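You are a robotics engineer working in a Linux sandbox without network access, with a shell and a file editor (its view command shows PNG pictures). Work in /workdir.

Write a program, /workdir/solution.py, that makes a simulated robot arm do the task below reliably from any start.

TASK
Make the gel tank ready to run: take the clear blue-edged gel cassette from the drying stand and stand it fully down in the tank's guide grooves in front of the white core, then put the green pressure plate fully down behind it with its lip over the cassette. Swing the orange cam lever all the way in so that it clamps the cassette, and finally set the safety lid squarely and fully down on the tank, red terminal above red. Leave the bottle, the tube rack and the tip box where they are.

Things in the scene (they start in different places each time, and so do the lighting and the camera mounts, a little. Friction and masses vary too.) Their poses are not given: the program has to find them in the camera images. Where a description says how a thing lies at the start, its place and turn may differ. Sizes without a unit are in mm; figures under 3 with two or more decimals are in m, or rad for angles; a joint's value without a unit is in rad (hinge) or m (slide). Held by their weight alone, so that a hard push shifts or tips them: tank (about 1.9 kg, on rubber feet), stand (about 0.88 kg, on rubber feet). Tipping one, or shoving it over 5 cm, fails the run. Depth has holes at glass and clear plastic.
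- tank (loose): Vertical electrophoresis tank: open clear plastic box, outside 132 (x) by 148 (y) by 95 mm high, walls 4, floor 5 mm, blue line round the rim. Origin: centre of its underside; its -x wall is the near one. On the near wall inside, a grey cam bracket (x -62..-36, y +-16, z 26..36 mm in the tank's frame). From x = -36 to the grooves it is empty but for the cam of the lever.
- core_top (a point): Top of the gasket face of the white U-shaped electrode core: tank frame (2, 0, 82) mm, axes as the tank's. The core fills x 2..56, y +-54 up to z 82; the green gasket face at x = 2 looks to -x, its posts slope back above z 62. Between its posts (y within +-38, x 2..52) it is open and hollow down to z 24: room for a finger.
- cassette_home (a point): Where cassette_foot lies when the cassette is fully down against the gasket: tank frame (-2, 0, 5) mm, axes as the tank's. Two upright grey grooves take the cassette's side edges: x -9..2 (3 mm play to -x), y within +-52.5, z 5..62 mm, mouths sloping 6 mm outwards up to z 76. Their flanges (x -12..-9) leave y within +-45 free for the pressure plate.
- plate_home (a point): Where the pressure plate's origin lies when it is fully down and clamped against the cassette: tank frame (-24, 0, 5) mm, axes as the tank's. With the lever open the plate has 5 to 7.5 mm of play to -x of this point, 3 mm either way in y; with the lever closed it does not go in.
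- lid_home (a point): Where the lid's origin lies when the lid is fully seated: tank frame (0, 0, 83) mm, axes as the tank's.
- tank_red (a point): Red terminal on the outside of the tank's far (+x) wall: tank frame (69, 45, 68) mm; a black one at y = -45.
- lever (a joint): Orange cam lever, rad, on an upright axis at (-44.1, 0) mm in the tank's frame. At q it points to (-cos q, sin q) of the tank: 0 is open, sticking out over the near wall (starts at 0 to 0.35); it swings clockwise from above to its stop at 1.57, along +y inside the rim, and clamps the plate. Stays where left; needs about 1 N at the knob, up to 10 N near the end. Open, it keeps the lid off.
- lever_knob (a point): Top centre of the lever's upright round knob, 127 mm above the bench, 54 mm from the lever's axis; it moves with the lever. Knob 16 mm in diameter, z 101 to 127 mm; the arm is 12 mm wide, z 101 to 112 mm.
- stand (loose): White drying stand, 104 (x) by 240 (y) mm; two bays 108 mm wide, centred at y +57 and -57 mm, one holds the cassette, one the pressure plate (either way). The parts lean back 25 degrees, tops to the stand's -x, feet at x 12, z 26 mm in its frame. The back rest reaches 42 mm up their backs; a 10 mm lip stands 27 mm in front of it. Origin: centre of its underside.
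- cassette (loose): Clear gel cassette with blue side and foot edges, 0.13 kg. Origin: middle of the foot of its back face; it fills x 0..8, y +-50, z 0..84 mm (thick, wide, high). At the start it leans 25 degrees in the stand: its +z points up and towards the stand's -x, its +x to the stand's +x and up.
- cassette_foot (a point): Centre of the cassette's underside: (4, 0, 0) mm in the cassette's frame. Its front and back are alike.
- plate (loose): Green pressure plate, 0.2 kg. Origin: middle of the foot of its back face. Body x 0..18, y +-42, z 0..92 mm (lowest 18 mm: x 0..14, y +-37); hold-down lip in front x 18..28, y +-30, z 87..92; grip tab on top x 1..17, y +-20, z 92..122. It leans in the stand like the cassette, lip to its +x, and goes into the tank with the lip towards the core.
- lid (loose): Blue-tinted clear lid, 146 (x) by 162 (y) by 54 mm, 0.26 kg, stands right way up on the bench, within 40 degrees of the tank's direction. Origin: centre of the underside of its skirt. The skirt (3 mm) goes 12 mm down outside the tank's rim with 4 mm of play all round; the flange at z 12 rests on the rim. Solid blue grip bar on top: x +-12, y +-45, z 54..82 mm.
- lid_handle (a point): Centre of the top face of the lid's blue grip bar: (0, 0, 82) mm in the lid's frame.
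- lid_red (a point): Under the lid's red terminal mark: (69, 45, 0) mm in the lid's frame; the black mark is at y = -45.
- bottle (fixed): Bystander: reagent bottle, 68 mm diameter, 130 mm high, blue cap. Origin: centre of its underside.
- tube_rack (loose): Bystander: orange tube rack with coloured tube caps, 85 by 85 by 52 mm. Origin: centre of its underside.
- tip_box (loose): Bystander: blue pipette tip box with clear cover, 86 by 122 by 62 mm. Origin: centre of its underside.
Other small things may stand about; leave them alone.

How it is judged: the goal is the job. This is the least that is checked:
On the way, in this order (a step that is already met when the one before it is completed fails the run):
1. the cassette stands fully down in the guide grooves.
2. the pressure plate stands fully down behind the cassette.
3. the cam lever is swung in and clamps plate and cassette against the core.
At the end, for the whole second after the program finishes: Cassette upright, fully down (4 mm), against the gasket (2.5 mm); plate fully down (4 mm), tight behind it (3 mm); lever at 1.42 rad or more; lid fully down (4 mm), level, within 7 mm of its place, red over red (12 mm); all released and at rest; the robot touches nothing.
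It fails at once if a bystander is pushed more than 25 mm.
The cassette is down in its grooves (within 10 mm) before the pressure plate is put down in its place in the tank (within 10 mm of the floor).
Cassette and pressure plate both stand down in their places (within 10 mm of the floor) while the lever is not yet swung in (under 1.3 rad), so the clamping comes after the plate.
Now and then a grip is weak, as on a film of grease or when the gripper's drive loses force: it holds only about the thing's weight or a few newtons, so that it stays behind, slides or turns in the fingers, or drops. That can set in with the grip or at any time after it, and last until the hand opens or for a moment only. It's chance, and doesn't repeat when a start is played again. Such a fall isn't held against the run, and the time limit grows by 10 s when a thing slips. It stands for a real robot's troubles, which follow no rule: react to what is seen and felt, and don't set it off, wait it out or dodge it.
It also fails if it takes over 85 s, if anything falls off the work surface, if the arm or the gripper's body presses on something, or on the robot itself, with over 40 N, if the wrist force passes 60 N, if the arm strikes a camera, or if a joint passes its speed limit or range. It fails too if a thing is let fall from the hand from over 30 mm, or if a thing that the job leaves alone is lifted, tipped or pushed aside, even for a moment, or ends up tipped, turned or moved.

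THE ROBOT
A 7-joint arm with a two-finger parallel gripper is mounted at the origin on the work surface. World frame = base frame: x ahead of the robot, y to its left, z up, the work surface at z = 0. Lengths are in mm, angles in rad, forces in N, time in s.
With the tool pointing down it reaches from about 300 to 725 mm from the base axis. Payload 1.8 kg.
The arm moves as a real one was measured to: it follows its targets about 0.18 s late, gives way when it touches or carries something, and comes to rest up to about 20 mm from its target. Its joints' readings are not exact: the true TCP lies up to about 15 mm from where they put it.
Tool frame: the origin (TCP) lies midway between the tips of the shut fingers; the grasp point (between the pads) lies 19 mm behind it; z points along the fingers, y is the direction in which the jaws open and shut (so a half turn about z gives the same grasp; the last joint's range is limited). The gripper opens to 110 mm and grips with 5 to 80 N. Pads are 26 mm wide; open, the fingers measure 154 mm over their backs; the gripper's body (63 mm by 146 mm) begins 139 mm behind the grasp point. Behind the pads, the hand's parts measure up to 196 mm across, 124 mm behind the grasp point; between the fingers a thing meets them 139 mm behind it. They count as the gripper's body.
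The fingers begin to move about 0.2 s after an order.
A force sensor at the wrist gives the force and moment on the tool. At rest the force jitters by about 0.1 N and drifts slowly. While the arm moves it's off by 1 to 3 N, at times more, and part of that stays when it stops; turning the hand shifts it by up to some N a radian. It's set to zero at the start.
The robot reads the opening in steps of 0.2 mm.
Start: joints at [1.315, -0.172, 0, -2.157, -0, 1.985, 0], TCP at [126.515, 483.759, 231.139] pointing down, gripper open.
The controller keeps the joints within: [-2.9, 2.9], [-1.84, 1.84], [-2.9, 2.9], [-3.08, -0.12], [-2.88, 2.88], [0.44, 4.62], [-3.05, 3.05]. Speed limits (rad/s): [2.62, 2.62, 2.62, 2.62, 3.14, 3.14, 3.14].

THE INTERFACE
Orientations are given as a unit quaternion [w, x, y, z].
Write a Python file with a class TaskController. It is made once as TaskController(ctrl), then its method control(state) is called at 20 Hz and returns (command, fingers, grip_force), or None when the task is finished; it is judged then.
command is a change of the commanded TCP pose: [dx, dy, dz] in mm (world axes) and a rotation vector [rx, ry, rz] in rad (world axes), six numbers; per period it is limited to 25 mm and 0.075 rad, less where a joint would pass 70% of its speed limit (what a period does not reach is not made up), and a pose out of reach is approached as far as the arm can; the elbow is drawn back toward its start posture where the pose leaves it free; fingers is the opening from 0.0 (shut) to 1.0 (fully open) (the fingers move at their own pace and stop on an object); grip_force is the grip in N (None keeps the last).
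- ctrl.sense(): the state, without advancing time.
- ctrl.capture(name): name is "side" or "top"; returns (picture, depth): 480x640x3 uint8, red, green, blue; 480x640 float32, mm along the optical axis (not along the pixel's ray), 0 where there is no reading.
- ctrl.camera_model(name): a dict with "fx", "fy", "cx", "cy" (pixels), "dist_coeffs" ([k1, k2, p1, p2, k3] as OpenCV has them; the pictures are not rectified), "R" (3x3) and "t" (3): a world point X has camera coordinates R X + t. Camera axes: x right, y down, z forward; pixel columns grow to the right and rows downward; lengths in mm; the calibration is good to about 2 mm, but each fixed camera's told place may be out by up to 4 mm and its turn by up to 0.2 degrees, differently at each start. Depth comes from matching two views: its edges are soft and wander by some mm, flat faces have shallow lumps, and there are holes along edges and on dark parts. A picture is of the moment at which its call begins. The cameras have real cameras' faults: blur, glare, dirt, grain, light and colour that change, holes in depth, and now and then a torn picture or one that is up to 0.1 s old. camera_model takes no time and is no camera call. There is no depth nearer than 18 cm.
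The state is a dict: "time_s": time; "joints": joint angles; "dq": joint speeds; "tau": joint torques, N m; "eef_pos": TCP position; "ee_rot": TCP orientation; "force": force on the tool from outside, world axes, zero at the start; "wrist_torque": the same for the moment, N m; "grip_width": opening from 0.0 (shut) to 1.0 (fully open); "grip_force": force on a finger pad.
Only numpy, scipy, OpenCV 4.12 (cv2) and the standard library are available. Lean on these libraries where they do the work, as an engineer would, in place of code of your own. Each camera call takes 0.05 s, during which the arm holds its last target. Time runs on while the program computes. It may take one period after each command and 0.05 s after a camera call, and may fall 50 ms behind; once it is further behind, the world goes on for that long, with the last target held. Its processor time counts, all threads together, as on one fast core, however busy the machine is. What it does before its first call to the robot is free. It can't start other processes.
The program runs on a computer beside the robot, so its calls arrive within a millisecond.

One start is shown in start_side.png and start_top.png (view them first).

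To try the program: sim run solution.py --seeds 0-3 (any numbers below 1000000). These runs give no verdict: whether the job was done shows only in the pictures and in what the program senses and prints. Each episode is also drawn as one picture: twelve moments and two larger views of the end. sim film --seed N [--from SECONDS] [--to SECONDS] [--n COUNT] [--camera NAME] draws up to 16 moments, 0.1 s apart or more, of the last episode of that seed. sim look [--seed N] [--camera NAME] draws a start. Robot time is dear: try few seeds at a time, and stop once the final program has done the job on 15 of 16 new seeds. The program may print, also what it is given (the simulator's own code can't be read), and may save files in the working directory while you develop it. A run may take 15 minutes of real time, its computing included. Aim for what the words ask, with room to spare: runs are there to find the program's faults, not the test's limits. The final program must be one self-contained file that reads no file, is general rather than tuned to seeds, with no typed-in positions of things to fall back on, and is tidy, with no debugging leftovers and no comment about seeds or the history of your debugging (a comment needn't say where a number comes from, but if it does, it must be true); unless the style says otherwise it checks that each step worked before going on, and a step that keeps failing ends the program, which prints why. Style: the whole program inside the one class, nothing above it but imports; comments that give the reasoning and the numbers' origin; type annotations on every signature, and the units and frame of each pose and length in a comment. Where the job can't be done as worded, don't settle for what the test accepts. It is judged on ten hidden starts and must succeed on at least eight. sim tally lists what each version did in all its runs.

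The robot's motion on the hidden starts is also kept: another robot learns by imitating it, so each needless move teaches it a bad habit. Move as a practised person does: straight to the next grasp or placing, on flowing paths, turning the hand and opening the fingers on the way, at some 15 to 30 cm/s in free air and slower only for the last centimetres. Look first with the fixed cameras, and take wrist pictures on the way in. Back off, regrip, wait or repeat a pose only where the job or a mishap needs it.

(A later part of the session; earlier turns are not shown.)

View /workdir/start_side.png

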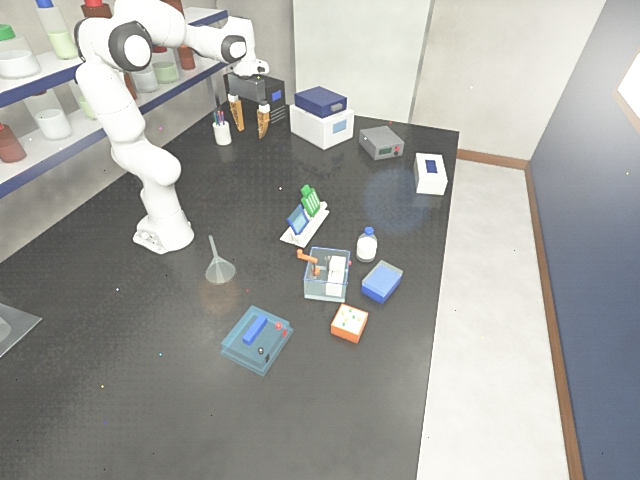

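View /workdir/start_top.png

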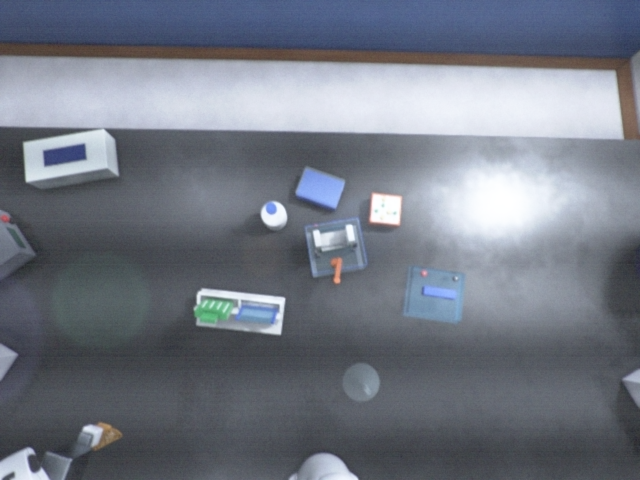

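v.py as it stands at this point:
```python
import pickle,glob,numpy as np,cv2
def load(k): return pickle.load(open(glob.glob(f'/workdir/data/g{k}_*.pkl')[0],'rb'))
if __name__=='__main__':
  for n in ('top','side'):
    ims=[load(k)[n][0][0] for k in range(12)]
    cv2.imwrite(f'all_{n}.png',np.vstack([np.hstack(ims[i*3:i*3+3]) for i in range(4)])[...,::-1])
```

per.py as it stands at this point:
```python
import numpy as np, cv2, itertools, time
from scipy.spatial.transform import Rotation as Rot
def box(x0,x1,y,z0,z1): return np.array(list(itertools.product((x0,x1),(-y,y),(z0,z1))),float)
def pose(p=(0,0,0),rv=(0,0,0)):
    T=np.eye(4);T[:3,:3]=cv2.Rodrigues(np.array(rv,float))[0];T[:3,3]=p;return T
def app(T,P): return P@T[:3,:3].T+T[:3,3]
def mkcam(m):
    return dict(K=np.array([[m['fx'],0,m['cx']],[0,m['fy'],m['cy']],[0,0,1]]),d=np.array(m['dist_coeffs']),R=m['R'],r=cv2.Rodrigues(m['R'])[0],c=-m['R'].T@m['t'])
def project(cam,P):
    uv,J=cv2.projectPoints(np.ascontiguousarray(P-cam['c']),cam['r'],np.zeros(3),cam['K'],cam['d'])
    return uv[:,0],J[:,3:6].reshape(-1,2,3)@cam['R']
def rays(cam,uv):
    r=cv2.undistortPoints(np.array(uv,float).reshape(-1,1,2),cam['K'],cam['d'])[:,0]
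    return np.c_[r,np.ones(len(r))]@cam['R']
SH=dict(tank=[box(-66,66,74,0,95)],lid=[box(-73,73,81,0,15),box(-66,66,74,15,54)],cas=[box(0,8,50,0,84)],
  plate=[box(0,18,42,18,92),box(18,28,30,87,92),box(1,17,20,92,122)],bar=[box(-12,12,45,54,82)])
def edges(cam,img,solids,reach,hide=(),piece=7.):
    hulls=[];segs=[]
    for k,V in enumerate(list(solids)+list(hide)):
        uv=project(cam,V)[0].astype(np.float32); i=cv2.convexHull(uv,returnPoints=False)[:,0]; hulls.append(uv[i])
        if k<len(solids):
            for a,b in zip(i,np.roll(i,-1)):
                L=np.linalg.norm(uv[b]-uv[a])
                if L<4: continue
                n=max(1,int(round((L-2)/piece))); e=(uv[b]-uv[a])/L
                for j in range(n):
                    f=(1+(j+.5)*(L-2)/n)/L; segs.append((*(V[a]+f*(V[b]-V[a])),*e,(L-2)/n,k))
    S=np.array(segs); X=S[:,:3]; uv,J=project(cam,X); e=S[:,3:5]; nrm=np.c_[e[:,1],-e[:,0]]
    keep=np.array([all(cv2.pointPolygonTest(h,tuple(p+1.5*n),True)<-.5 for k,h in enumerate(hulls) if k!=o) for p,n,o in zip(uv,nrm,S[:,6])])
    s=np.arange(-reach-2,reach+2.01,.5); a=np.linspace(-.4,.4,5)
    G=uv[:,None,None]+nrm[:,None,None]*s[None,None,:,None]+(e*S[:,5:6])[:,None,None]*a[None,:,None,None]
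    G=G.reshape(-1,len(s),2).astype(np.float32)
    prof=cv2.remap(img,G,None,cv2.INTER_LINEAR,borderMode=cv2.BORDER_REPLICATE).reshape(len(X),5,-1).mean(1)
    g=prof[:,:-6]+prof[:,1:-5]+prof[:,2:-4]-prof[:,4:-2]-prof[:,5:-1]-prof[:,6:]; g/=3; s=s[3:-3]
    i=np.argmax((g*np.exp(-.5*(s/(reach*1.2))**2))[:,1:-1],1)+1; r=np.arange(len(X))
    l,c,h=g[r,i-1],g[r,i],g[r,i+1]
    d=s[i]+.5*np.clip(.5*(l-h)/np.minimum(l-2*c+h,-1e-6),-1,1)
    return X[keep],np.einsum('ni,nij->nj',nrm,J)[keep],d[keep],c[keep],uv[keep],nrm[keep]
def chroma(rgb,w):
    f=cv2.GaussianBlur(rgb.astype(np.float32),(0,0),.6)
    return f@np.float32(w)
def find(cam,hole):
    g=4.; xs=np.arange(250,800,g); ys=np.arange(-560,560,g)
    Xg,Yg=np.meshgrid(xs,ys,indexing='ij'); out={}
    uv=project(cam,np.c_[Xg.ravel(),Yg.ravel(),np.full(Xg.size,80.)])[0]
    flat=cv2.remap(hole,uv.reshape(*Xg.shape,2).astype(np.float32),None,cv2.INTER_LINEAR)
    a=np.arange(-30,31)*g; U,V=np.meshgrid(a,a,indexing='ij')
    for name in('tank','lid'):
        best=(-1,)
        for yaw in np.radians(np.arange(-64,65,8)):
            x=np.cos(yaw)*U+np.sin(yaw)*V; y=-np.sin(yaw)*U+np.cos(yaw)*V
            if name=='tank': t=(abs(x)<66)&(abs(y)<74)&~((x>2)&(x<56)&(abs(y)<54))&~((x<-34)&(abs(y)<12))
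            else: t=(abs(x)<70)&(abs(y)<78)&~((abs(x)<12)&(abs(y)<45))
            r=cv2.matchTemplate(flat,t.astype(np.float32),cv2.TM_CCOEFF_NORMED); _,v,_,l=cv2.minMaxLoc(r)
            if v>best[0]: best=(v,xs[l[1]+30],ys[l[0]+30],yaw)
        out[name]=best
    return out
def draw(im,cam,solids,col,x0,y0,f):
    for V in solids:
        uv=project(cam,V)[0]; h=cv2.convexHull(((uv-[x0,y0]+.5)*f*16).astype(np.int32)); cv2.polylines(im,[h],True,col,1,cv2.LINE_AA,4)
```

```bash
cd /workdir; cat > solution.py <<'E'
import itertools
from typing import Any, Callable, Generator, NamedTuple, Optional, Sequence

import cv2
import numpy as np
from scipy.linalg import block_diag
from scipy.spatial.transform import Rotation


class TaskController:
    """Loads a gel tank: cassette, pressure plate, cam lever, lid."""

    Order = tuple[np.ndarray, float, float]
    Steps = Generator[Order, None, Any]

    class Failure(Exception):
        """A step could not be done; the text says why."""

    class Camera(NamedTuple):
        matrix: np.ndarray
        distortion: np.ndarray
        pose: np.ndarray  # camera frame in the world

    class Outline(NamedTuple):
        rows: np.ndarray    # px that each piece moves outwards per unit of world twist
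        offset: np.ndarray  # px by which the picture's edge lies outside the piece
        normal: np.ndarray  # outward unit normal in the picture
        found: np.ndarray   # whether there is an edge at all

    class Leg(NamedTuple):
        goal: np.ndarray  # pose in the world
        speed: float      # mm/s
        opening: Optional[float] = None  # mm, ordered when the leg begins
        looks: tuple[str, ...] = ()      # cameras used in turn along the leg

    PERIOD = 0.05
    LAG = 0.18
    FULL_OPENING = 110.0
    FAST, BRISK, SLOW, CREEP = 280.0, 160.0, 70.0, 30.0
    TURN_RATE = 1.1
    BOTH, SIDE = ("side", "top"), ("side",)

    DH = ((0, 0, 333), (0, -1, 0), (0, 1, 316), (82.5, 1, 0), (-82.5, -1, 384), (0, 1, 0), (88, 1, 0))
    TOOL_LENGTH = 348.3
    FINGER = ((0, 3, 8), (35, 21, 10.5), (75, 37, 13), (105, 41, 13))

    SHAPES = {
        "tank": ((-66, 66, 74, 0, 95),),
        "lid": ((-73, 73, 81, 0, 12), (-66, 66, 74, 12, 54)),
        "bar": ((-12, 12, 45, 54, 82),),
        "cassette": ((0, 8, 50, 0, 84),),
        "plate": ((0, 18, 42, 18, 92), (18, 28, 30, 87, 92), (1, 17, 20, 92, 122)),
        "lever": ((-54, 8, 6, 101, 112), (-61, -47, 7, 101, 127)),
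        "stand": ((-52, 52, 120, 0, 38),),
    }
    CHANNEL = {"tank": "clear", "lid": "clear", "bar": "solid", "cassette": "clear", "plate": "green", "lever": "orange"}
    CONTRAST = {"clear": 0.35, "solid": 0.35, "green": 0.04, "orange": 0.06}
    LEAN = np.radians(25)
    LEVER_AXIS, LEVER_RADIUS, LEVER_STOP = -44.1, 54.0, 1.57

    # name: TCP in the thing's frame, tool yaw, width gripped, opening to approach, opening to let go
    GRASPS = {
        "cassette": ((4, 0, 63), np.pi / 2, 8, 40, 16),
        "plate": ((9, 0, 98), 0.0, 40, 68, 52),
        "lid": ((0, 0, 59), -np.pi / 2, 24, 56, 50),
    }
    GRIP_FORCE = 40.0

    def __init__(self, ctrl: Any) -> None:
        self.ctrl = ctrl
        self.state: dict[str, Any] = {}
        self.cameras: dict[str, TaskController.Camera] = {}
        self.things: dict[str, np.ndarray] = {}
        self.lever = 0.0
        self.errors = np.zeros(10)
        self.covariance = np.diag(np.r_[[0.009] * 7, [2.0] * 3, [0.0] * 6] ** 2)
        self.held: Optional[str] = None
        self.in_hand = np.eye(4)
        self.opening = self.FULL_OPENING
        self.grip_force = self.GRIP_FORCE
        self.tare = np.zeros(3)
        self.job = self.run()

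    def control(self, state: dict[str, Any]) -> Optional[Order]:
        self.state = state
        try:
            return next(self.job, None)
        except self.Failure as failure:
            print(f"Stopped: {failure}")
            return None

    # ------------------------------------------------------------------ geometry

    @staticmethod
    def pose(position: Sequence[float] = (0, 0, 0), turn: Sequence[float] = (0, 0, 0)) -> np.ndarray:
        result = np.eye(4)
        result[:3, :3] = cv2.Rodrigues(np.array(turn, float))[0]
        result[:3, 3] = position
        return result

    @staticmethod
    def apply(pose: np.ndarray, points: np.ndarray) -> np.ndarray:
        return np.asarray(points) @ pose[:3, :3].T + pose[:3, 3]

    @staticmethod
    def difference(a: np.ndarray, b: np.ndarray) -> np.ndarray:
        return np.r_[a[:3, 3] - b[:3, 3], Rotation.from_matrix(a[:3, :3] @ b[:3, :3].T).as_rotvec()]

    def moved(self, pose: np.ndarray, change: Sequence[float]) -> np.ndarray:
        result = self.pose(pose[:3, 3] + change[:3], change[3:] if len(change) > 3 else (0, 0, 0))
        result[:3, :3] = result[:3, :3] @ pose[:3, :3]
        return result

    @staticmethod
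    def twists(pose: np.ndarray) -> np.ndarray:
        axes = pose[:3, :3]
        return np.block([[axes, np.cross(pose[:3, 3], axes.T).T], [np.zeros((3, 3)), axes]])

    def box(self, pose: np.ndarray, x0: float, x1: float, y: float, z0: float, z1: float) -> np.ndarray:
        return self.apply(pose, list(itertools.product((x0, x1), (-y, y), (z0, z1))))

    def solids(self, name: str, pose: np.ndarray) -> list[np.ndarray]:
        return [self.box(pose, *size) for size in self.SHAPES[name]]

    def lever_pose(self, angle: float) -> np.ndarray:
        return self.things["tank"] @ self.pose((self.LEVER_AXIS, 0, 0), (0, 0, -angle))

    def links(self, joints: np.ndarray, errors: np.ndarray) -> list[np.ndarray]:
        frames, frame = [], self.pose(errors[7:10])
        for (a, quarter, d), angle in zip(self.DH, joints + errors[:7]):
            frame = frame @ self.pose((a, 0, 0), (quarter * np.pi / 2, 0, 0)) @ self.pose((0, 0, d), (0, 0, angle))
            frames.append(frame)
        return frames + [frame @ self.pose((0, 0, self.TOOL_LENGTH))]

    def hand(self) -> np.ndarray:
        return self.links(self.state["joints"], self.errors)[-1]

    def reported(self) -> np.ndarray:
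        turn = Rotation.from_quat(self.state["ee_rot"], scalar_first=True).as_rotvec()
        return self.pose(self.state["eef_pos"], turn)

    def width(self) -> float:
        return self.state["grip_width"] * self.FULL_OPENING

    def force(self) -> np.ndarray:
        return self.state["force"] - self.tare

    # ------------------------------------------------------------------ pictures

    def project(self, camera: str, points: np.ndarray) -> tuple[np.ndarray, np.ndarray]:
        matrix, distortion, pose = self.cameras[camera]
        local = (points - pose[:3, 3]) @ pose[:3, :3]
        pixels, slopes = cv2.projectPoints(local, np.zeros(3), np.zeros(3), matrix, distortion)
        return pixels[:, 0].astype(np.float32), slopes[:, 3:6].reshape(-1, 2, 3) @ pose[:3, :3].T

    def sample(self, camera: str, image: np.ndarray, points: np.ndarray) -> np.ndarray:
        pixels = self.project(camera, points.reshape(-1, 3))[0].reshape(*points.shape[:2], 2)
        return cv2.remap(image, pixels, None, cv2.INTER_LINEAR)

    def photograph(self, camera: str, count: int = 1) -> dict[str, np.ndarray]:
        shots = [self.ctrl.capture(camera) for _ in range(count)]
        colour = sum(picture.astype(np.float32) for picture, _ in shots)
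        grey = np.median(colour[180:400:4, 180:420:4].reshape(-1, 3), axis=0) + 1
        red, green, blue = (cv2.GaussianBlur(plane / level, (3, 3), 0.5) for plane, level in zip(cv2.split(colour), grey.tolist()))
        brightness = (red + green + blue) / 3 + 0.5
        depth = np.max([depth for _, depth in shots], axis=0)
        holes = (depth == 0).astype(np.uint8)
        holes = cv2.morphologyEx(holes, cv2.MORPH_OPEN, np.ones((1, 1), np.uint8))
        clear = cv2.GaussianBlur(cv2.morphologyEx(holes, cv2.MORPH_CLOSE, np.ones((3, 3), np.uint8)).astype(np.float32), (3, 3), 0.5)
        return {"clear": clear, "solid": 1 - clear, "depth": depth,
                "orange": (red - blue) / brightness, "green": (green - (red + blue) / 2) / brightness}

    def outline(self, camera: str, view: dict[str, np.ndarray], channel: str, solids: list[np.ndarray],
                hiding: list[np.ndarray], reach: float) -> Outline:
        hulls, pieces = [], []
        for index, corners in enumerate(solids + hiding):
            pixels = self.project(camera, corners)[0]
            ring = cv2.convexHull(pixels, returnPoints=False)[:, 0]
            hulls.append(pixels[ring])
            if index >= len(solids):
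                continue
            for a, b in zip(ring, np.roll(ring, -1)):
                along = pixels[b] - pixels[a]
                length = float(np.hypot(*along))
                if length > 3:
                    count = max(1, round(length / 5))
                    for share in (np.arange(count) + 0.5) / count:
                        pieces.append((*(corners[a] + share * (corners[b] - corners[a])), *(along / count), index))
        table = np.array(pieces)
        points, span = table[:, :3], table[:, 3:5]
        normal = span[:, ::-1] * (1, -1) / np.hypot(*span.T)[:, None]
        pixels, slopes = self.project(camera, points)
        free = np.array([all(cv2.pointPolygonTest(hull, probe, True) < -0.5 for k, hull in enumerate(hulls) if k != own)
                         for probe, own in zip((pixels + 1.5 * normal).tolist(), table[:, 5])])
        across = np.arange(-reach - 2, reach + 2.1, 0.5)
        grid = (pixels[:, None, None] + normal[:, None, None] * across[:, None]
                + span[:, None, None] * np.linspace(-0.3, 0.3, 4)[:, None, None])
        profile = cv2.remap(view[channel], grid.reshape(-1, len(across), 2).astype(np.float32), None, cv2.INTER_LINEAR,
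                            borderMode=cv2.BORDER_REPLICATE).reshape(len(points), 4, -1).mean(axis=1)
        drop = cv2.filter2D(profile, -1, np.float32([[1, 1, 1, 0, -1, -1, -1]]) / 3)[:, 3:-3]
        across = across[3:-3]
        peak = np.argmax((drop * np.exp(-0.35 * (across / reach) ** 2))[:, 1:-1], axis=1) + 1
        before, top, after = (drop[np.arange(len(points)), peak + k] for k in (-1, 0, 1))
        offset = across[peak] + 0.5 * np.clip(0.5 * (before - after) / np.minimum(before - 2 * top + after, -1e-6), -1, 1)
        outward = np.einsum("ni,nij->nj", normal, slopes)
        rows = np.c_[outward, np.cross(points, outward)]
        return self.Outline(rows[free], offset[free], normal[free], top[free] > self.CONTRAST[channel])

    @staticmethod
    def solve(rows: np.ndarray, offset: np.ndarray, found: np.ndarray, prior: np.ndarray,
              so_far: np.ndarray, spread: float) -> tuple[np.ndarray, np.ndarray, np.ndarray]:
        target = offset + rows @ so_far
        weight = found / 0.4 ** 2
        for _ in range(5):
            covariance = prior @ np.linalg.inv(np.eye(len(prior)) + (rows.T * weight) @ rows @ prior)
            estimate = covariance @ (rows.T * weight) @ target
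            residual = target - rows @ estimate
            weight = found / 0.4 ** 2 / (1 + (residual / spread) ** 2)
        return estimate, covariance, found & (np.abs(residual) < 1.0)

    # ------------------------------------------------------------------ finding the things

    def find_boxes(self, view: dict[str, np.ndarray]) -> None:
        cell = 4.0
        x, y = np.meshgrid(np.arange(200, 850, cell), np.arange(-650, 650, cell), indexing="ij")
        plan = self.sample("top", view["clear"], np.dstack([x, y, np.full_like(x, 80)]))
        u, v = np.mgrid[-30:31, -30:31] * cell
        for name in ("tank", "lid"):
            matches = []
            for yaw in np.radians(np.arange(-72, 73, 6)):
                a, b = u * np.cos(yaw) + v * np.sin(yaw), np.abs(v * np.cos(yaw) - u * np.sin(yaw))
                if name == "tank":
                    pattern = (np.abs(a) < 66) & (b < 74) & ~((np.abs(a - 29) < 27) & (b < 54)) & ~((a < -34) & (b < 12))
                else:
                    pattern = (np.abs(a) < 70) & (b < 78) & ~((np.abs(a) < 12) & (b < 45))
                _, score, _, (column, row) = cv2.minMaxLoc(cv2.matchTemplate(plan, pattern.astype(np.float32), cv2.TM_CCOEFF_NORMED))
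                matches.append((score, x[row + 30, 0], y[0, column + 30], yaw))
            score, *place, yaw = max(matches)
            if score < 0.55:
                raise self.Failure(f"the {name} is not in the top picture")
            self.things[name] = self.pose((*place, 0), (0, 0, yaw))

    def in_bay(self, stand: np.ndarray, y: float) -> np.ndarray:
        return stand @ self.pose((12, y, 26), (0, -self.LEAN, 0))

    def find_stand(self, views: dict[str, dict[str, np.ndarray]]) -> None:
        view = views["top"]
        matrix, distortion, camera = self.cameras["top"]
        count, labels, stats, _ = cv2.connectedComponentsWithStats(
            (cv2.blur(view["green"], (3, 3)) > 0.06).astype(np.uint8) * (view["depth"] > 0))
        face = np.array([[(4, y, z) for y in np.linspace(-52, 52, 9) for z in np.linspace(20, 84, 5)]], float)
        matches = []
        for label in np.flatnonzero(stats[1:, cv2.CC_STAT_AREA] > 40) + 1:
            rows, columns = np.nonzero(labels == label)
            rays = cv2.undistortPoints(np.c_[columns, rows].astype(float)[:, None], matrix, distortion)[:, 0]
            points = self.apply(camera, np.c_[rays, np.ones(len(rays))] * view["depth"][rows, columns, None])
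            upper = points[(points[:, 2] > 95) & (points[:, 2] < 165)]
            if len(upper) < 40 or np.hypot(*upper[:, :2].mean(axis=0)) > 850:
                continue
            for yaw, side, gap in itertools.product(np.radians(np.arange(-72, 73, 3)), (-1, 1), (106, 114, 122)):
                stand = self.pose((*upper[:, :2].mean(axis=0), 0), (0, 0, yaw)) @ self.pose((16, side * (gap - 57), 0))
                cassette = self.in_bay(stand, side * 57)
                score = np.mean([self.sample(name, views[name]["clear"], self.apply(cassette, face)).mean() for name in views])
                matches.append((score, stand, cassette, self.in_bay(stand, side * (57 - gap))))
        score, *poses = max(matches, key=lambda match: match[0], default=(0,))
        if score < 0.35:
            raise self.Failure("no stand with plate and cassette is in the pictures")
        self.things["stand"], self.things["cassette"], self.things["plate"] = poses

    def fit_scene(self, views: dict[str, dict[str, np.ndarray]]) -> list[float]:
        planar = [0, 1, 5]
        spread = np.r_[[2.5] * 3, [0.002] * 3, [2.5] * 3, [0.002] * 3, [30, 30, 0.3] * 3, 15, [1.0, 0.01] * 2, [0.3] * 10]
        total = np.zeros(len(spread))
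        parts = ("tank", "lid", "bar", "cassette", "plate")
        for reach in (7, 5, 3, 2, 2):
            things = self.things
            tracked = {}
            for k, name in enumerate(("tank", "lid", "stand")):
                tracked[name] = np.zeros((6, len(spread)))
                tracked[name][:, 12 + 3 * k:15 + 3 * k] = self.twists(things[name])[:, planar]
            tracked["bar"] = tracked["lid"]
            for k, name in enumerate(("cassette", "plate")):
                tracked[name] = tracked["stand"].copy()
                tracked[name][:, 22 + 2 * k:24 + 2 * k] = self.twists(things[name])[:, [0, 5]]
            tracked["plate"][:, 21] = self.twists(things["plate"])[:, 1]
            hiding = {"cassette": self.solids("plate", things["plate"]) + [self.box(things["cassette"], 0, 8, 54, -5, 12)],
                      "plate": [self.box(things["plate"], 0, 18, 46, 0, 28)]}
            rows, outlines = [], []
            for (c, camera), (p, name) in itertools.product(enumerate(views), enumerate(parts)):
                solids = self.solids(name, things["lid" if name == "bar" else name])
                outline = self.outline(camera, views[camera], self.CHANNEL[name], solids, hiding.get(name, []), reach)
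                block = outline.rows @ tracked[name]
                block[:, 6 * c:6 * c + 6] = -outline.rows @ self.twists(self.cameras[camera].pose)
                block[:, 26 + 5 * c + p] = 1
                rows.append(block)
                outlines.append(outline)
            total[26:] = 0
            estimate, _, agree = self.solve(np.vstack(rows), np.hstack([o.offset for o in outlines]),
                                            np.hstack([o.found for o in outlines]), np.diag(spread ** 2), total, reach / 4)
            step, total = estimate - total, estimate
            for c, camera in enumerate(views):
                old = self.cameras[camera]
                self.cameras[camera] = old._replace(pose=old.pose @ self.pose(step[6 * c:6 * c + 3], step[6 * c + 3:6 * c + 6]))
            for name in things:
                v, w = np.split(tracked[name] @ step, 2)
                things[name] = self.moved(things[name], np.r_[v + np.cross(w, things[name][:3, 3]), w])
        shares = np.split(agree, np.cumsum([len(block) for block in rows])[:-1])
        self.total = total
        return [share.sum() / max(len(share), 1) for share in shares]

    def read_lever(self, views: dict[str, dict[str, np.ndarray]]) -> float:
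        angles = np.arange(-0.15, 1.75, 0.01)
        arm = [(-r, y, 112) for r in range(20, 48, 5) for y in (-5, 0, 5)] + [(-54 + x, y, z) for x in (-5, 5) for y in (-5, 5) for z in (118, 127)]
        points = np.array([self.apply(self.lever_pose(angle), arm) for angle in angles])
        score = sum(self.sample(camera, view["orange"], points).mean(axis=1) for camera, view in views.items())
        weight = np.maximum(score - 0.7 * score.max() - 0.3 * np.median(score), 1e-9)
        return float(weight @ angles / weight.sum())

    def survey(self) -> None:
        for name in self.BOTH:
            model = self.ctrl.camera_model(name)
            pose = np.linalg.inv(np.block([[np.asarray(model["R"]), np.asarray(model["t"])[:, None]], [0, 0, 0, 1]]))
            matrix = np.array([[model["fx"], 0, model["cx"]], [0, model["fy"], model["cy"]], [0, 0, 1]])
            self.cameras[name] = self.Camera(matrix, np.asarray(model["dist_coeffs"], float), pose)
        views = {name: self.photograph(name, 3) for name in self.BOTH}
        self.find_boxes(views["top"])
        self.find_stand(views)
        self.shares = self.fit_scene(views)
        self.lever = self.read_lever(views)
        self.track_fingers("side", views["side"], 7)

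    # ------------------------------------------------------------------ tracking the hand

    def fingers(self, tool: np.ndarray) -> list[np.ndarray]:
        half = self.width() / 2
        corners = np.array([(side * breadth, y, -back) for back, thickness, breadth in self.FINGER
                            for side in (-1, 1) for y in (half, half + thickness)])
        return [self.apply(tool, corners), self.apply(tool, corners * (1, -1, 1))]

    def arm_solids(self, frames: list[np.ndarray]) -> list[np.ndarray]:
        return [self.box(frames[7], -14, 14, self.width() / 2 + 44, -140, -98),
                self.box(frames[7], -33, 33, 76, -235, -150),
                self.box(frames[6] @ self.pose(turn=(0, 0, np.pi / 4)), -48, 92, 46, 50, 107),
                self.box(frames[6], -46, 46, 46, -85, 60),
                self.box(frames[4], -55, 55, 70, -260, 55),
                self.box(frames[4] @ self.pose((0, 85, 0)), -45, 45, 45, -220, 45)]

    def arm_twists(self, frames: list[np.ndarray]) -> np.ndarray:
        joints = [np.r_[np.cross(frame[:3, 3], frame[:3, 2]), frame[:3, 2]] for frame in frames[:7]]
        return np.c_[np.transpose(joints), np.eye(6)[:, :3]]

    def track(self, camera: str, view: dict[str, np.ndarray], name: str, covariance: np.ndarray,
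              reaches: Sequence[float], start: np.ndarray) -> tuple[np.ndarray, np.ndarray, float, float]:
        frames = self.links(self.state["joints"], self.errors)
        arm = self.arm_twists(frames)
        twists = np.c_[arm, self.twists(frames[7]) * (name != "fingers"), -arm[:, :7] @ self.state["dq"]]
        prior = block_diag(covariance, np.diag([0.015, 0.25, 0.25, 0.4]) ** 2)
        hiding = self.arm_solids(frames)
        if name == "fingers":
            hiding += self.solids("lever", self.lever_pose(self.lever))
            if self.held:
                hiding += self.solids("bar" if self.held == "lid" else self.held, frames[7] @ self.in_hand)
        else:
            hiding += self.fingers(frames[7])
            if name == "lid":
                hiding += self.solids("bar", frames[7] @ self.in_hand)
        estimate = np.r_[start, np.zeros(4)]
        for reach in reaches:
            estimate[17:] = 0
            v, w = np.split(twists @ estimate[:17], 2)
            tool = self.moved(frames[7], np.r_[v + np.cross(w, frames[7][:3, 3]), w])
            solids = self.fingers(tool) if name == "fingers" else self.solids(name, tool @ self.in_hand)
            outline = self.outline(camera, view, self.CHANNEL.get(name, "orange"), solids, hiding, reach)
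            rows = np.c_[outline.rows @ twists, outline.normal, np.ones(len(outline.rows))]
            if outline.found.sum() < 6:
                return start, covariance, 0.0 if len(rows) >= 10 else np.nan, 0.0
            estimate, posterior, agree = self.solve(rows, outline.offset, outline.found, prior, estimate, max(reach / 4, 0.6))
        surprise = estimate @ np.linalg.solve(prior + 1e-12 * np.eye(20), estimate)
        self.last = (solids, hiding, outline)
        return estimate[:16], posterior[:16, :16], agree.mean(), surprise

    def accept(self, change: np.ndarray, covariance: np.ndarray) -> None:
        self.errors = self.errors + change[:10]
        self.in_hand = self.pose(change[10:13], change[13:]) @ self.in_hand
        self.covariance = (covariance + covariance.T) / 2

    def track_fingers(self, camera: str, view: dict[str, np.ndarray], reach: float) -> bool:
        change, covariance, support, surprise = self.track(camera, view, "fingers", self.covariance, (reach, 2.5, 2), np.zeros(16))
        good = support > 0.6 and surprise < 16
        if good:
            self.accept(change, covariance)
        return good

    def look(self, camera: str) -> None:
        self.state = self.ctrl.sense()
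        view = self.photograph(camera)
        self.track_fingers(camera, view, 4)
        if self.held:
            change, covariance, support, surprise = self.track(camera, view, self.held, self.covariance, (3, 2), np.zeros(16))
            if support > 0.5 and surprise < 16:
                self.accept(change, covariance)

    # ------------------------------------------------------------------ moving

    def step(self, target: np.ndarray, trim_gain: float = 3.0) -> Steps:
        """target: TCP in the world"""
        now = self.state["time_s"]
        elapsed = min(now - self.history[-1][0], 0.15)
        reported = self.reported()
        self.correction += 0.4 * (self.difference(self.hand(), reported) - self.correction)
        wanted = self.moved(target, -self.correction)
        self.history = self.history[-12:] + [(now, wanted)]
        times = [time for time, _ in self.history]
        gaps = np.array([self.difference(pose, reported) for _, pose in self.history])
        error = np.array([np.interp(now - self.LAG, times, gap) for gap in gaps.T])
        speed = np.linalg.norm(gaps[-1, :3] - error[:3]) / self.LAG
        self.trim += trim_gain / (1 + (speed / 150) ** 2) * elapsed * error
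        limit = np.repeat([25, 0.06], 3)
        self.trim = np.clip(self.trim, -limit, limit)
        command = self.difference(self.moved(wanted, self.trim), self.commanded)
        command /= max(1.0, np.linalg.norm(command[:3]) / 24, np.linalg.norm(command[3:]) / 0.074)
        self.commanded = self.moved(self.commanded, command)
        self.covariance[7:10, 7:10] += np.eye(3) * 0.003 * np.linalg.norm(target[:3, 3] - self.target[:3, 3])
        self.target = target
        yield command, self.opening / self.FULL_OPENING, self.grip_force

    def wait(self, seconds: float, until: Callable[[], bool] = lambda: False, trim_gain: float = 3.0) -> Steps:
        end = self.state["time_s"] + seconds
        while self.state["time_s"] < end - 1e-6 and not until():
            yield from self.step(self.target, trim_gain)

    def follow(self, legs: Sequence[Leg], until: Callable[[int], bool] = lambda leg: False, compliant: int = 99) -> Steps:
        carried = self.in_hand.copy() if self.held else np.eye(4)
        start = self.target @ carried
        knots, times = [np.zeros(6)], [0.0]
        for leg in legs:
            knots.append(self.difference(leg.goal, start))
            change = knots[-1] - knots[-2]
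            times.append(times[-1] + max(np.linalg.norm(change[:3]) / leg.speed, np.linalg.norm(change[3:]) / self.TURN_RATE, 1e-3))
        blend = np.linspace(0, 0.5, 13)[1:-1]
        weights = np.hanning(13)[1:-1] / 6
        began, turn, give = self.state["time_s"] - self.PERIOD, 0, np.zeros(3)
        while True:
            clock = self.state["time_s"] - began
            index = int(np.clip(np.searchsorted(times, clock - 0.25) - 1, 0, len(legs) - 1))
            leg = legs[index]
            if until(index):
                return True
            if leg.opening is not None:
                self.opening = leg.opening
            if leg.looks:
                self.look(leg.looks[turn % len(leg.looks)])
                turn += 1
                clock += self.PERIOD
            if self.held:
                carried = self.moved(carried, 0.4 * self.difference(self.in_hand, carried))
            if index >= compliant:
                push = self.force()[:2]
                give[:2] += 0.1 * (push - np.clip(push, -2, 2))
            else:
                self.tare += 0.15 * self.force()
            along = np.array([weights @ np.interp(clock - blend, times, knot) for knot in np.transpose(knots)])
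            yield from self.step(self.moved(start, along + np.r_[give, 0, 0, 0]) @ np.linalg.inv(carried))
            if clock >= times[-1] + 0.5:
                return False

    # ------------------------------------------------------------------ the job

    def grasp_pose(self, name: str) -> np.ndarray:
        point, yaw = self.GRASPS[name][:2]
        return self.pose(point, (0, 0, yaw)) @ self.pose(turn=(np.pi, 0, 0))

    def rise(self, height: float) -> Leg:
        return self.Leg(self.moved(self.target, (0, 0, max(0.0, height - self.target[2, 3]))), self.BRISK)

    def pick(self, name: str, legs: list[Leg]) -> Steps:
        _, _, width, opening, _ = self.GRASPS[name]
        grasp = self.things[name] @ self.grasp_pose(name)
        def back(distance: float) -> np.ndarray:
            return grasp @ self.pose((0, 0, -distance))
        legs = legs + [self.Leg(back(110 if name == "lid" else 85), self.FAST, opening), self.Leg(back(70), self.BRISK if name == "lid" else self.SLOW),
                       self.Leg(back(25), self.SLOW, looks=self.BOTH), self.Leg(grasp, self.SLOW)]
        yield from self.follow(legs)
        self.opening, self.grip_force = 0.0, self.GRIP_FORCE
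        yield from self.wait(0.25)
        yield from self.wait(1.0, lambda: self.state["grip_force"] > 0.6 * self.GRIP_FORCE, 0.0)
        if abs(self.width() - width) > 4:
            raise self.Failure(f"missed the {name}")
        frames = self.links(self.state["joints"], self.errors)
        nominal = np.linalg.inv(self.grasp_pose(name))
        loose = np.array([1, 0, 1, 0, 1, 0])
        gap = self.difference(np.linalg.inv(frames[7]) @ self.things[name] @ self.grasp_pose(name), np.eye(4)) * loose
        self.in_hand = self.pose(gap[:3], gap[3:]) @ nominal
        link = np.vstack([np.eye(10), -loose[:, None] * np.linalg.solve(self.twists(frames[7]), self.arm_twists(frames))])
        self.covariance = link @ self.covariance[:10, :10] @ link.T
        self.covariance[10:, 10:] += np.diag([1.2, 0.3, 1.2, 0.005, 0.015, 0.008]) ** 2
        self.held = name

    def release(self) -> Steps:
        self.opening = self.GRASPS[self.held][4]
        self.held = None
        yield from self.wait(0.8, lambda: self.width() > self.opening - 3, 0.0)

    def place(self, name: str, entry_x: float, home_x: float, home_z: float, mouth_z: float, carry_z: float) -> Steps:
        def at(x: float, z: float) -> np.ndarray:
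            return self.things["tank"] @ self.pose((x, 0, z))
        start = self.target @ self.in_hand
        clear = start @ self.pose((0, 0, 30))
        legs = [self.Leg(clear, self.SLOW * 1.3), self.Leg(self.moved(clear, (0, 0, 30)), self.SLOW * 1.3, looks=self.BOTH),
                self.Leg(self.moved(clear, (0, 0, carry_z - clear[2, 3])), self.BRISK),
                self.Leg(at(entry_x, carry_z), self.FAST),
                self.Leg(at(entry_x, mouth_z + 10), 50, looks=self.SIDE),
                self.Leg(at(entry_x, mouth_z - 15 if name != "lid" else mouth_z + 5), 50),
                self.Leg(at(home_x, home_z + 8), self.SLOW),
                self.Leg(at(home_x, home_z - 12), self.CREEP)]
        touched = yield from self.follow(legs, lambda leg: leg >= 5 and self.force()[2] > 6, 5)
        local = np.linalg.inv(self.things["tank"]) @ self.hand() @ self.in_hand
        print(name, touched, self.difference(local, self.pose((home_x, 0, home_z))).round(3), self.force().round(1), self.state["time_s"])
        self.target = self.hand()
        if abs(local[2, 3] - home_z) > 6:
            raise self.Failure(f"the {name} is not down")
        yield from self.release()

    def knob_grasp(self, angle: float, height: float) -> np.ndarray:
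        return self.lever_pose(angle) @ self.pose((-self.LEVER_RADIUS, 0, height), (np.pi, 0, 0))

    def swing_lever(self) -> Steps:
        yield from self.follow([self.rise(150), self.Leg(self.knob_grasp(self.lever, 150), self.BRISK, 40),
                                self.Leg(self.knob_grasp(self.lever, 107), self.SLOW * 1.3)])
        self.opening, self.grip_force = 0.0, 15.0
        yield from self.wait(0.25)
        yield from self.wait(1.0, lambda: self.state["grip_force"] > 8, 0.0)
        angles = np.linspace(self.lever, self.LEVER_STOP, 14)[1:]
        yield from self.follow([self.Leg(self.knob_grasp(angle, 107), 55 if angle < 1.2 else self.CREEP) for angle in angles],
                               lambda leg: False, 99)
        yield from self.wait(0.3)
        self.lever = self.LEVER_STOP
        self.opening = 28
        yield from self.wait(0.8, lambda: self.width() > 24, 0.0)

    def run(self) -> Steps:
        self.survey()
        self.state = self.ctrl.sense()
        self.commanded = self.reported()
        self.target = self.hand()
        self.correction = self.difference(self.target, self.commanded)
        self.trim = np.zeros(6)
        self.history = [(self.state["time_s"], self.commanded)]
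        yield from self.pick("cassette", [])
        yield from self.place("cassette", -7.5, -6.0, 5, 82, 145)
        yield from self.pick("plate", [self.rise(185)])
        yield from self.place("plate", -26.5, -26.5, 5, 100, 150)
        yield from self.swing_lever()
        yield from self.pick("lid", [self.rise(170)])
        yield from self.place("lid", 0, 0, 83, 95, 160)
        yield from self.follow([self.rise(220)])
E
cat > devtail.py <<'E'


import pickle as _pk, os as _os, time as _tm, zlib as _z
_Base = TaskController
class _Ctrl:
    def __init__(s, c, o): s.c=c; s.o=o
    def sense(s): return s.c.sense()
    def camera_model(s, n): return s.c.camera_model(n)
    def capture(s, n):
        st=s.c.sense(); r=s.c.capture(n); o=s.o
        o._shots.append(dict(cam=n,state=st,rgb=r[0],depth=r[1],held=o.held,in_hand=o.in_hand.copy(),errors=o.errors.copy(),cov=o.covariance.copy(),lever=o.lever,things=dict(o.things)))
        return r
class TaskController(_Base):
    def __init__(s, ctrl):
        s._shots=[]; s._log=[]; s._tr=[]; s._raw=ctrl
        super().__init__(_Ctrl(ctrl, s))
    def track(s,camera,view,name,*a,**k):
        r=super().track(camera,view,name,*a,**k); s._tr.append((s.state['time_s'],camera,name,r[2],r[3],r[0])); return r
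    def control(s, st):
        t=_tm.process_time(); err=None
        try: r=super().control(st)
        except Exception as e:
            import traceback; traceback.print_exc(); r=None
        if r is not None:
            s._log.append(dict(st=st,target=s.target,hand=s.links(st['joints'],s.errors)[-1],held=s.held,in_hand=s.in_hand,trim=s.trim.copy(),cmd=s.commanded,cpu=_tm.process_time()-t,opening=s.opening,tare=s.tare.copy(),errors=s.errors))
        if r is None or (st['time_s']>84 and not hasattr(s,'_sv')): s._sv=1; s._save()
        return r
    def _save(s):
        m={n:s._raw.camera_model(n) for n in('top','side')}
        tag='%06d'%(abs(m['top']['t'][0]*1e3+m['top']['t'][2]*1e4)%1e6); d='/workdir/runs/'+tag; _os.makedirs(d,exist_ok=True)
        for f in _os.listdir(d): _os.remove(d+'/'+f)
        _pk.dump(dict(log=s._log,tr=s._tr,m=m,cams={k:tuple(v) for k,v in s.cameras.items()},things=s.things,errors=s.errors),open(d+'/log.pkl','wb'))
        for i in range(0,len(s._shots),25):
            _pk.dump([dict(x,depth=x['depth'].astype(np.uint16)) for x in s._shots[i:i+25]],open(d+'/s%03d.pkl'%i,'wb'))
        print('tag',tag,'t=%.1f'%s.state['time_s'])
E
cat > t3.py <<'E'
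import numpy as np,cv2,time,sys
from v import load
from solution import TaskController as TC
np.set_printoptions(precision=2,suppress=True,linewidth=220)
class Mock:
    def __init__(s,d): s.d=d; s.i=0
    def sense(s): return s.d['state']
    def camera_model(s,n): return s.d[n+'_m']
    def capture(s,n): s.i+=1; return s.d[n][s.i%3]
def draw(t,im,cam,solids,col,x0,y0,f):
    for V in solids:
        uv=t.project(cam,V)[0]; h=cv2.convexHull(((uv-[x0,y0]+.5)*f*16).astype(np.int32)); cv2.polylines(im,[h],True,col,1,cv2.LINE_AA,4)
def crop(t,rgb,cam,P,solids,r=40,f=6,hid=()):
    x0,y0=(t.project(cam,np.array([P],float))[0][0]-r).astype(int)
    im=cv2.getRectSubPix(np.ascontiguousarray(rgb[...,::-1]),(2*r,2*r),(x0+r-.5,y0+r-.5)); im=(im*(240/np.percentile(im,99))).clip(0,255).astype(np.uint8)
    im=cv2.resize(im,None,fx=f,fy=f,interpolation=cv2.INTER_CUBIC); draw(t,im,cam,hid,(0,255,255),x0,y0,f); draw(t,im,cam,solids,(0,0,255),x0,y0,f); return im
if __name__=='__main__':
  ims=[]
  for k in range(12):
    d=load(k); t=TC(Mock(d)); t.state=d['state']; t0=time.process_time(); t.survey()
    print(k,'%.2f'%(time.process_time()-t0),np.array(t.shares),'%.2f'%t.lever,t.total[21:],t.hand()[:3,3]-d['state']['eef_pos'])
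    if k in(1,6,7,10):
      ims.append(np.hstack([crop(t,d[c][0][0],c,t.apply(t.things[n],[0,0,70]),S,48,5) for c in('top','side') for n,S in(('stand',t.solids('cassette',t.things['cassette'])+t.solids('plate',t.things['plate'])),('tank',t.solids('tank',t.things['tank'])+t.solids('lever',t.lever_pose(t.lever))))]))
  cv2.imwrite('a.png',np.vstack(ims))
E
OMP_NUM_THREADS=1 python3 t3.py
```

View /workdir/a.png

```text
0 0.13 [0.03 0.   0.   1.   1.   0.   0.   0.   0.94 0.85] -0.07 [-9.08 -0.61 -0.01  0.58 -0.   -0.    0.    0.   -0.11 -0.5   0.    0.    0.   -0.3  -0.65] [-9.6   1.11  2.05]
1 0.14 [0.   0.   0.   0.71 0.88 0.   0.   0.   0.89 1.  ] -0.03 [-0.   -0.25  0.    0.05 -0.    0.    0.    0.   -0.3  -0.43  0.    0.    0.   -0.28 -0.75] [-8.93  1.46  2.53]
2 0.14 [0.95 1.   1.   0.77 0.83 0.98 1.   1.   0.89 0.67] -0.03 [ 3.11 -0.89  0.    0.93  0.01 -0.13  0.01 -0.41 -0.57 -0.36  0.15  0.07 -0.27 -0.27 -0.56] [-9.6   0.48  0.99]
3 0.15 [0.   0.   0.   0.73 0.81 0.   0.   0.   0.89 1.  ] 0.50 [ 9.3  -0.36 -0.    0.38 -0.    0.    0.    0.   -0.17 -0.12  0.    0.    0.   -0.27 -0.6 ] [-7.63  3.87  5.71]
4 0.15 [0.03 0.09 0.17 0.67 0.75 0.   0.   0.   0.94 1.  ] 0.87 [-1.5  -0.19  0.    0.15 -0.   -0.01 -0.01  0.03 -0.72 -0.26  0.    0.    0.   -0.24 -0.26] [ 0.82 -5.84 -8.  ]
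5 0.15 [0.   0.03 0.   0.77 1.   0.   0.   0.   1.   0.92] 0.41 [-11.18  -0.16   0.     0.09  -0.     0.    -0.01   0.    -0.69  -0.26   0.     0.     0.    -0.5   -0.67] [-8.62 -1.51 -1.76]
6 0.15 [0.89 0.98 1.   1.   1.   0.98 1.   1.   0.79 0.6 ] 0.17 [-6.66 -0.11 -0.   -0.06  0.   -0.11  0.01 -0.4  -0.21 -0.26  0.16  0.17 -0.29 -0.3  -0.36] [-7.52 -0.82  0.36]
7 0.16 [0.92 1.   1.   1.   1.   0.98 1.   1.   0.78 1.  ] 0.08 [ 0.61  0.16  0.   -0.16 -0.   -0.16 -0.01 -0.42 -0.53  0.07  0.18  0.02 -0.15 -0.43 -0.63] [-10.85   3.36   4.7 ]
8 0.15 [0.94 1.   1.   1.   0.92 1.   1.   1.   0.79 1.  ] 0.18 [ 5.72 -0.27 -0.    0.31  0.   -0.18  0.   -0.39 -0.37  0.13  0.24  0.03 -0.07 -0.3  -0.8 ] [-11.8   -3.19  -3.79]
9 0.16 [0.   0.03 0.   0.69 0.81 0.   0.   0.   0.9  0.93] 0.63 [-7.7  -0.95 -0.    0.96 -0.01  0.    0.    0.   -0.4  -0.19  0.    0.    0.   -0.35 -0.2 ] [-11.49  -0.88  -0.03]
10 0.16 [0.   0.98 1.   1.   1.   0.   0.98 0.94 0.84 1.  ] 0.11 [ 2.96 -0.5  -0.    0.72 -0.    0.    0.04 -0.24 -0.5   0.31  0.    0.03 -0.22 -0.46 -0.75] [-14.8   -2.39  -2.22]
11 0.16 [0.   0.14 0.1  0.71 0.88 0.   0.   0.   0.8  0.86] 0.86 [-7.18 -1.04 -0.    1.04 -0.    0.   -0.11  0.14 -0.36 -0.42  0.    0.    0.   -0.39 -0.64] [-11.26   2.39   4.41]
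```

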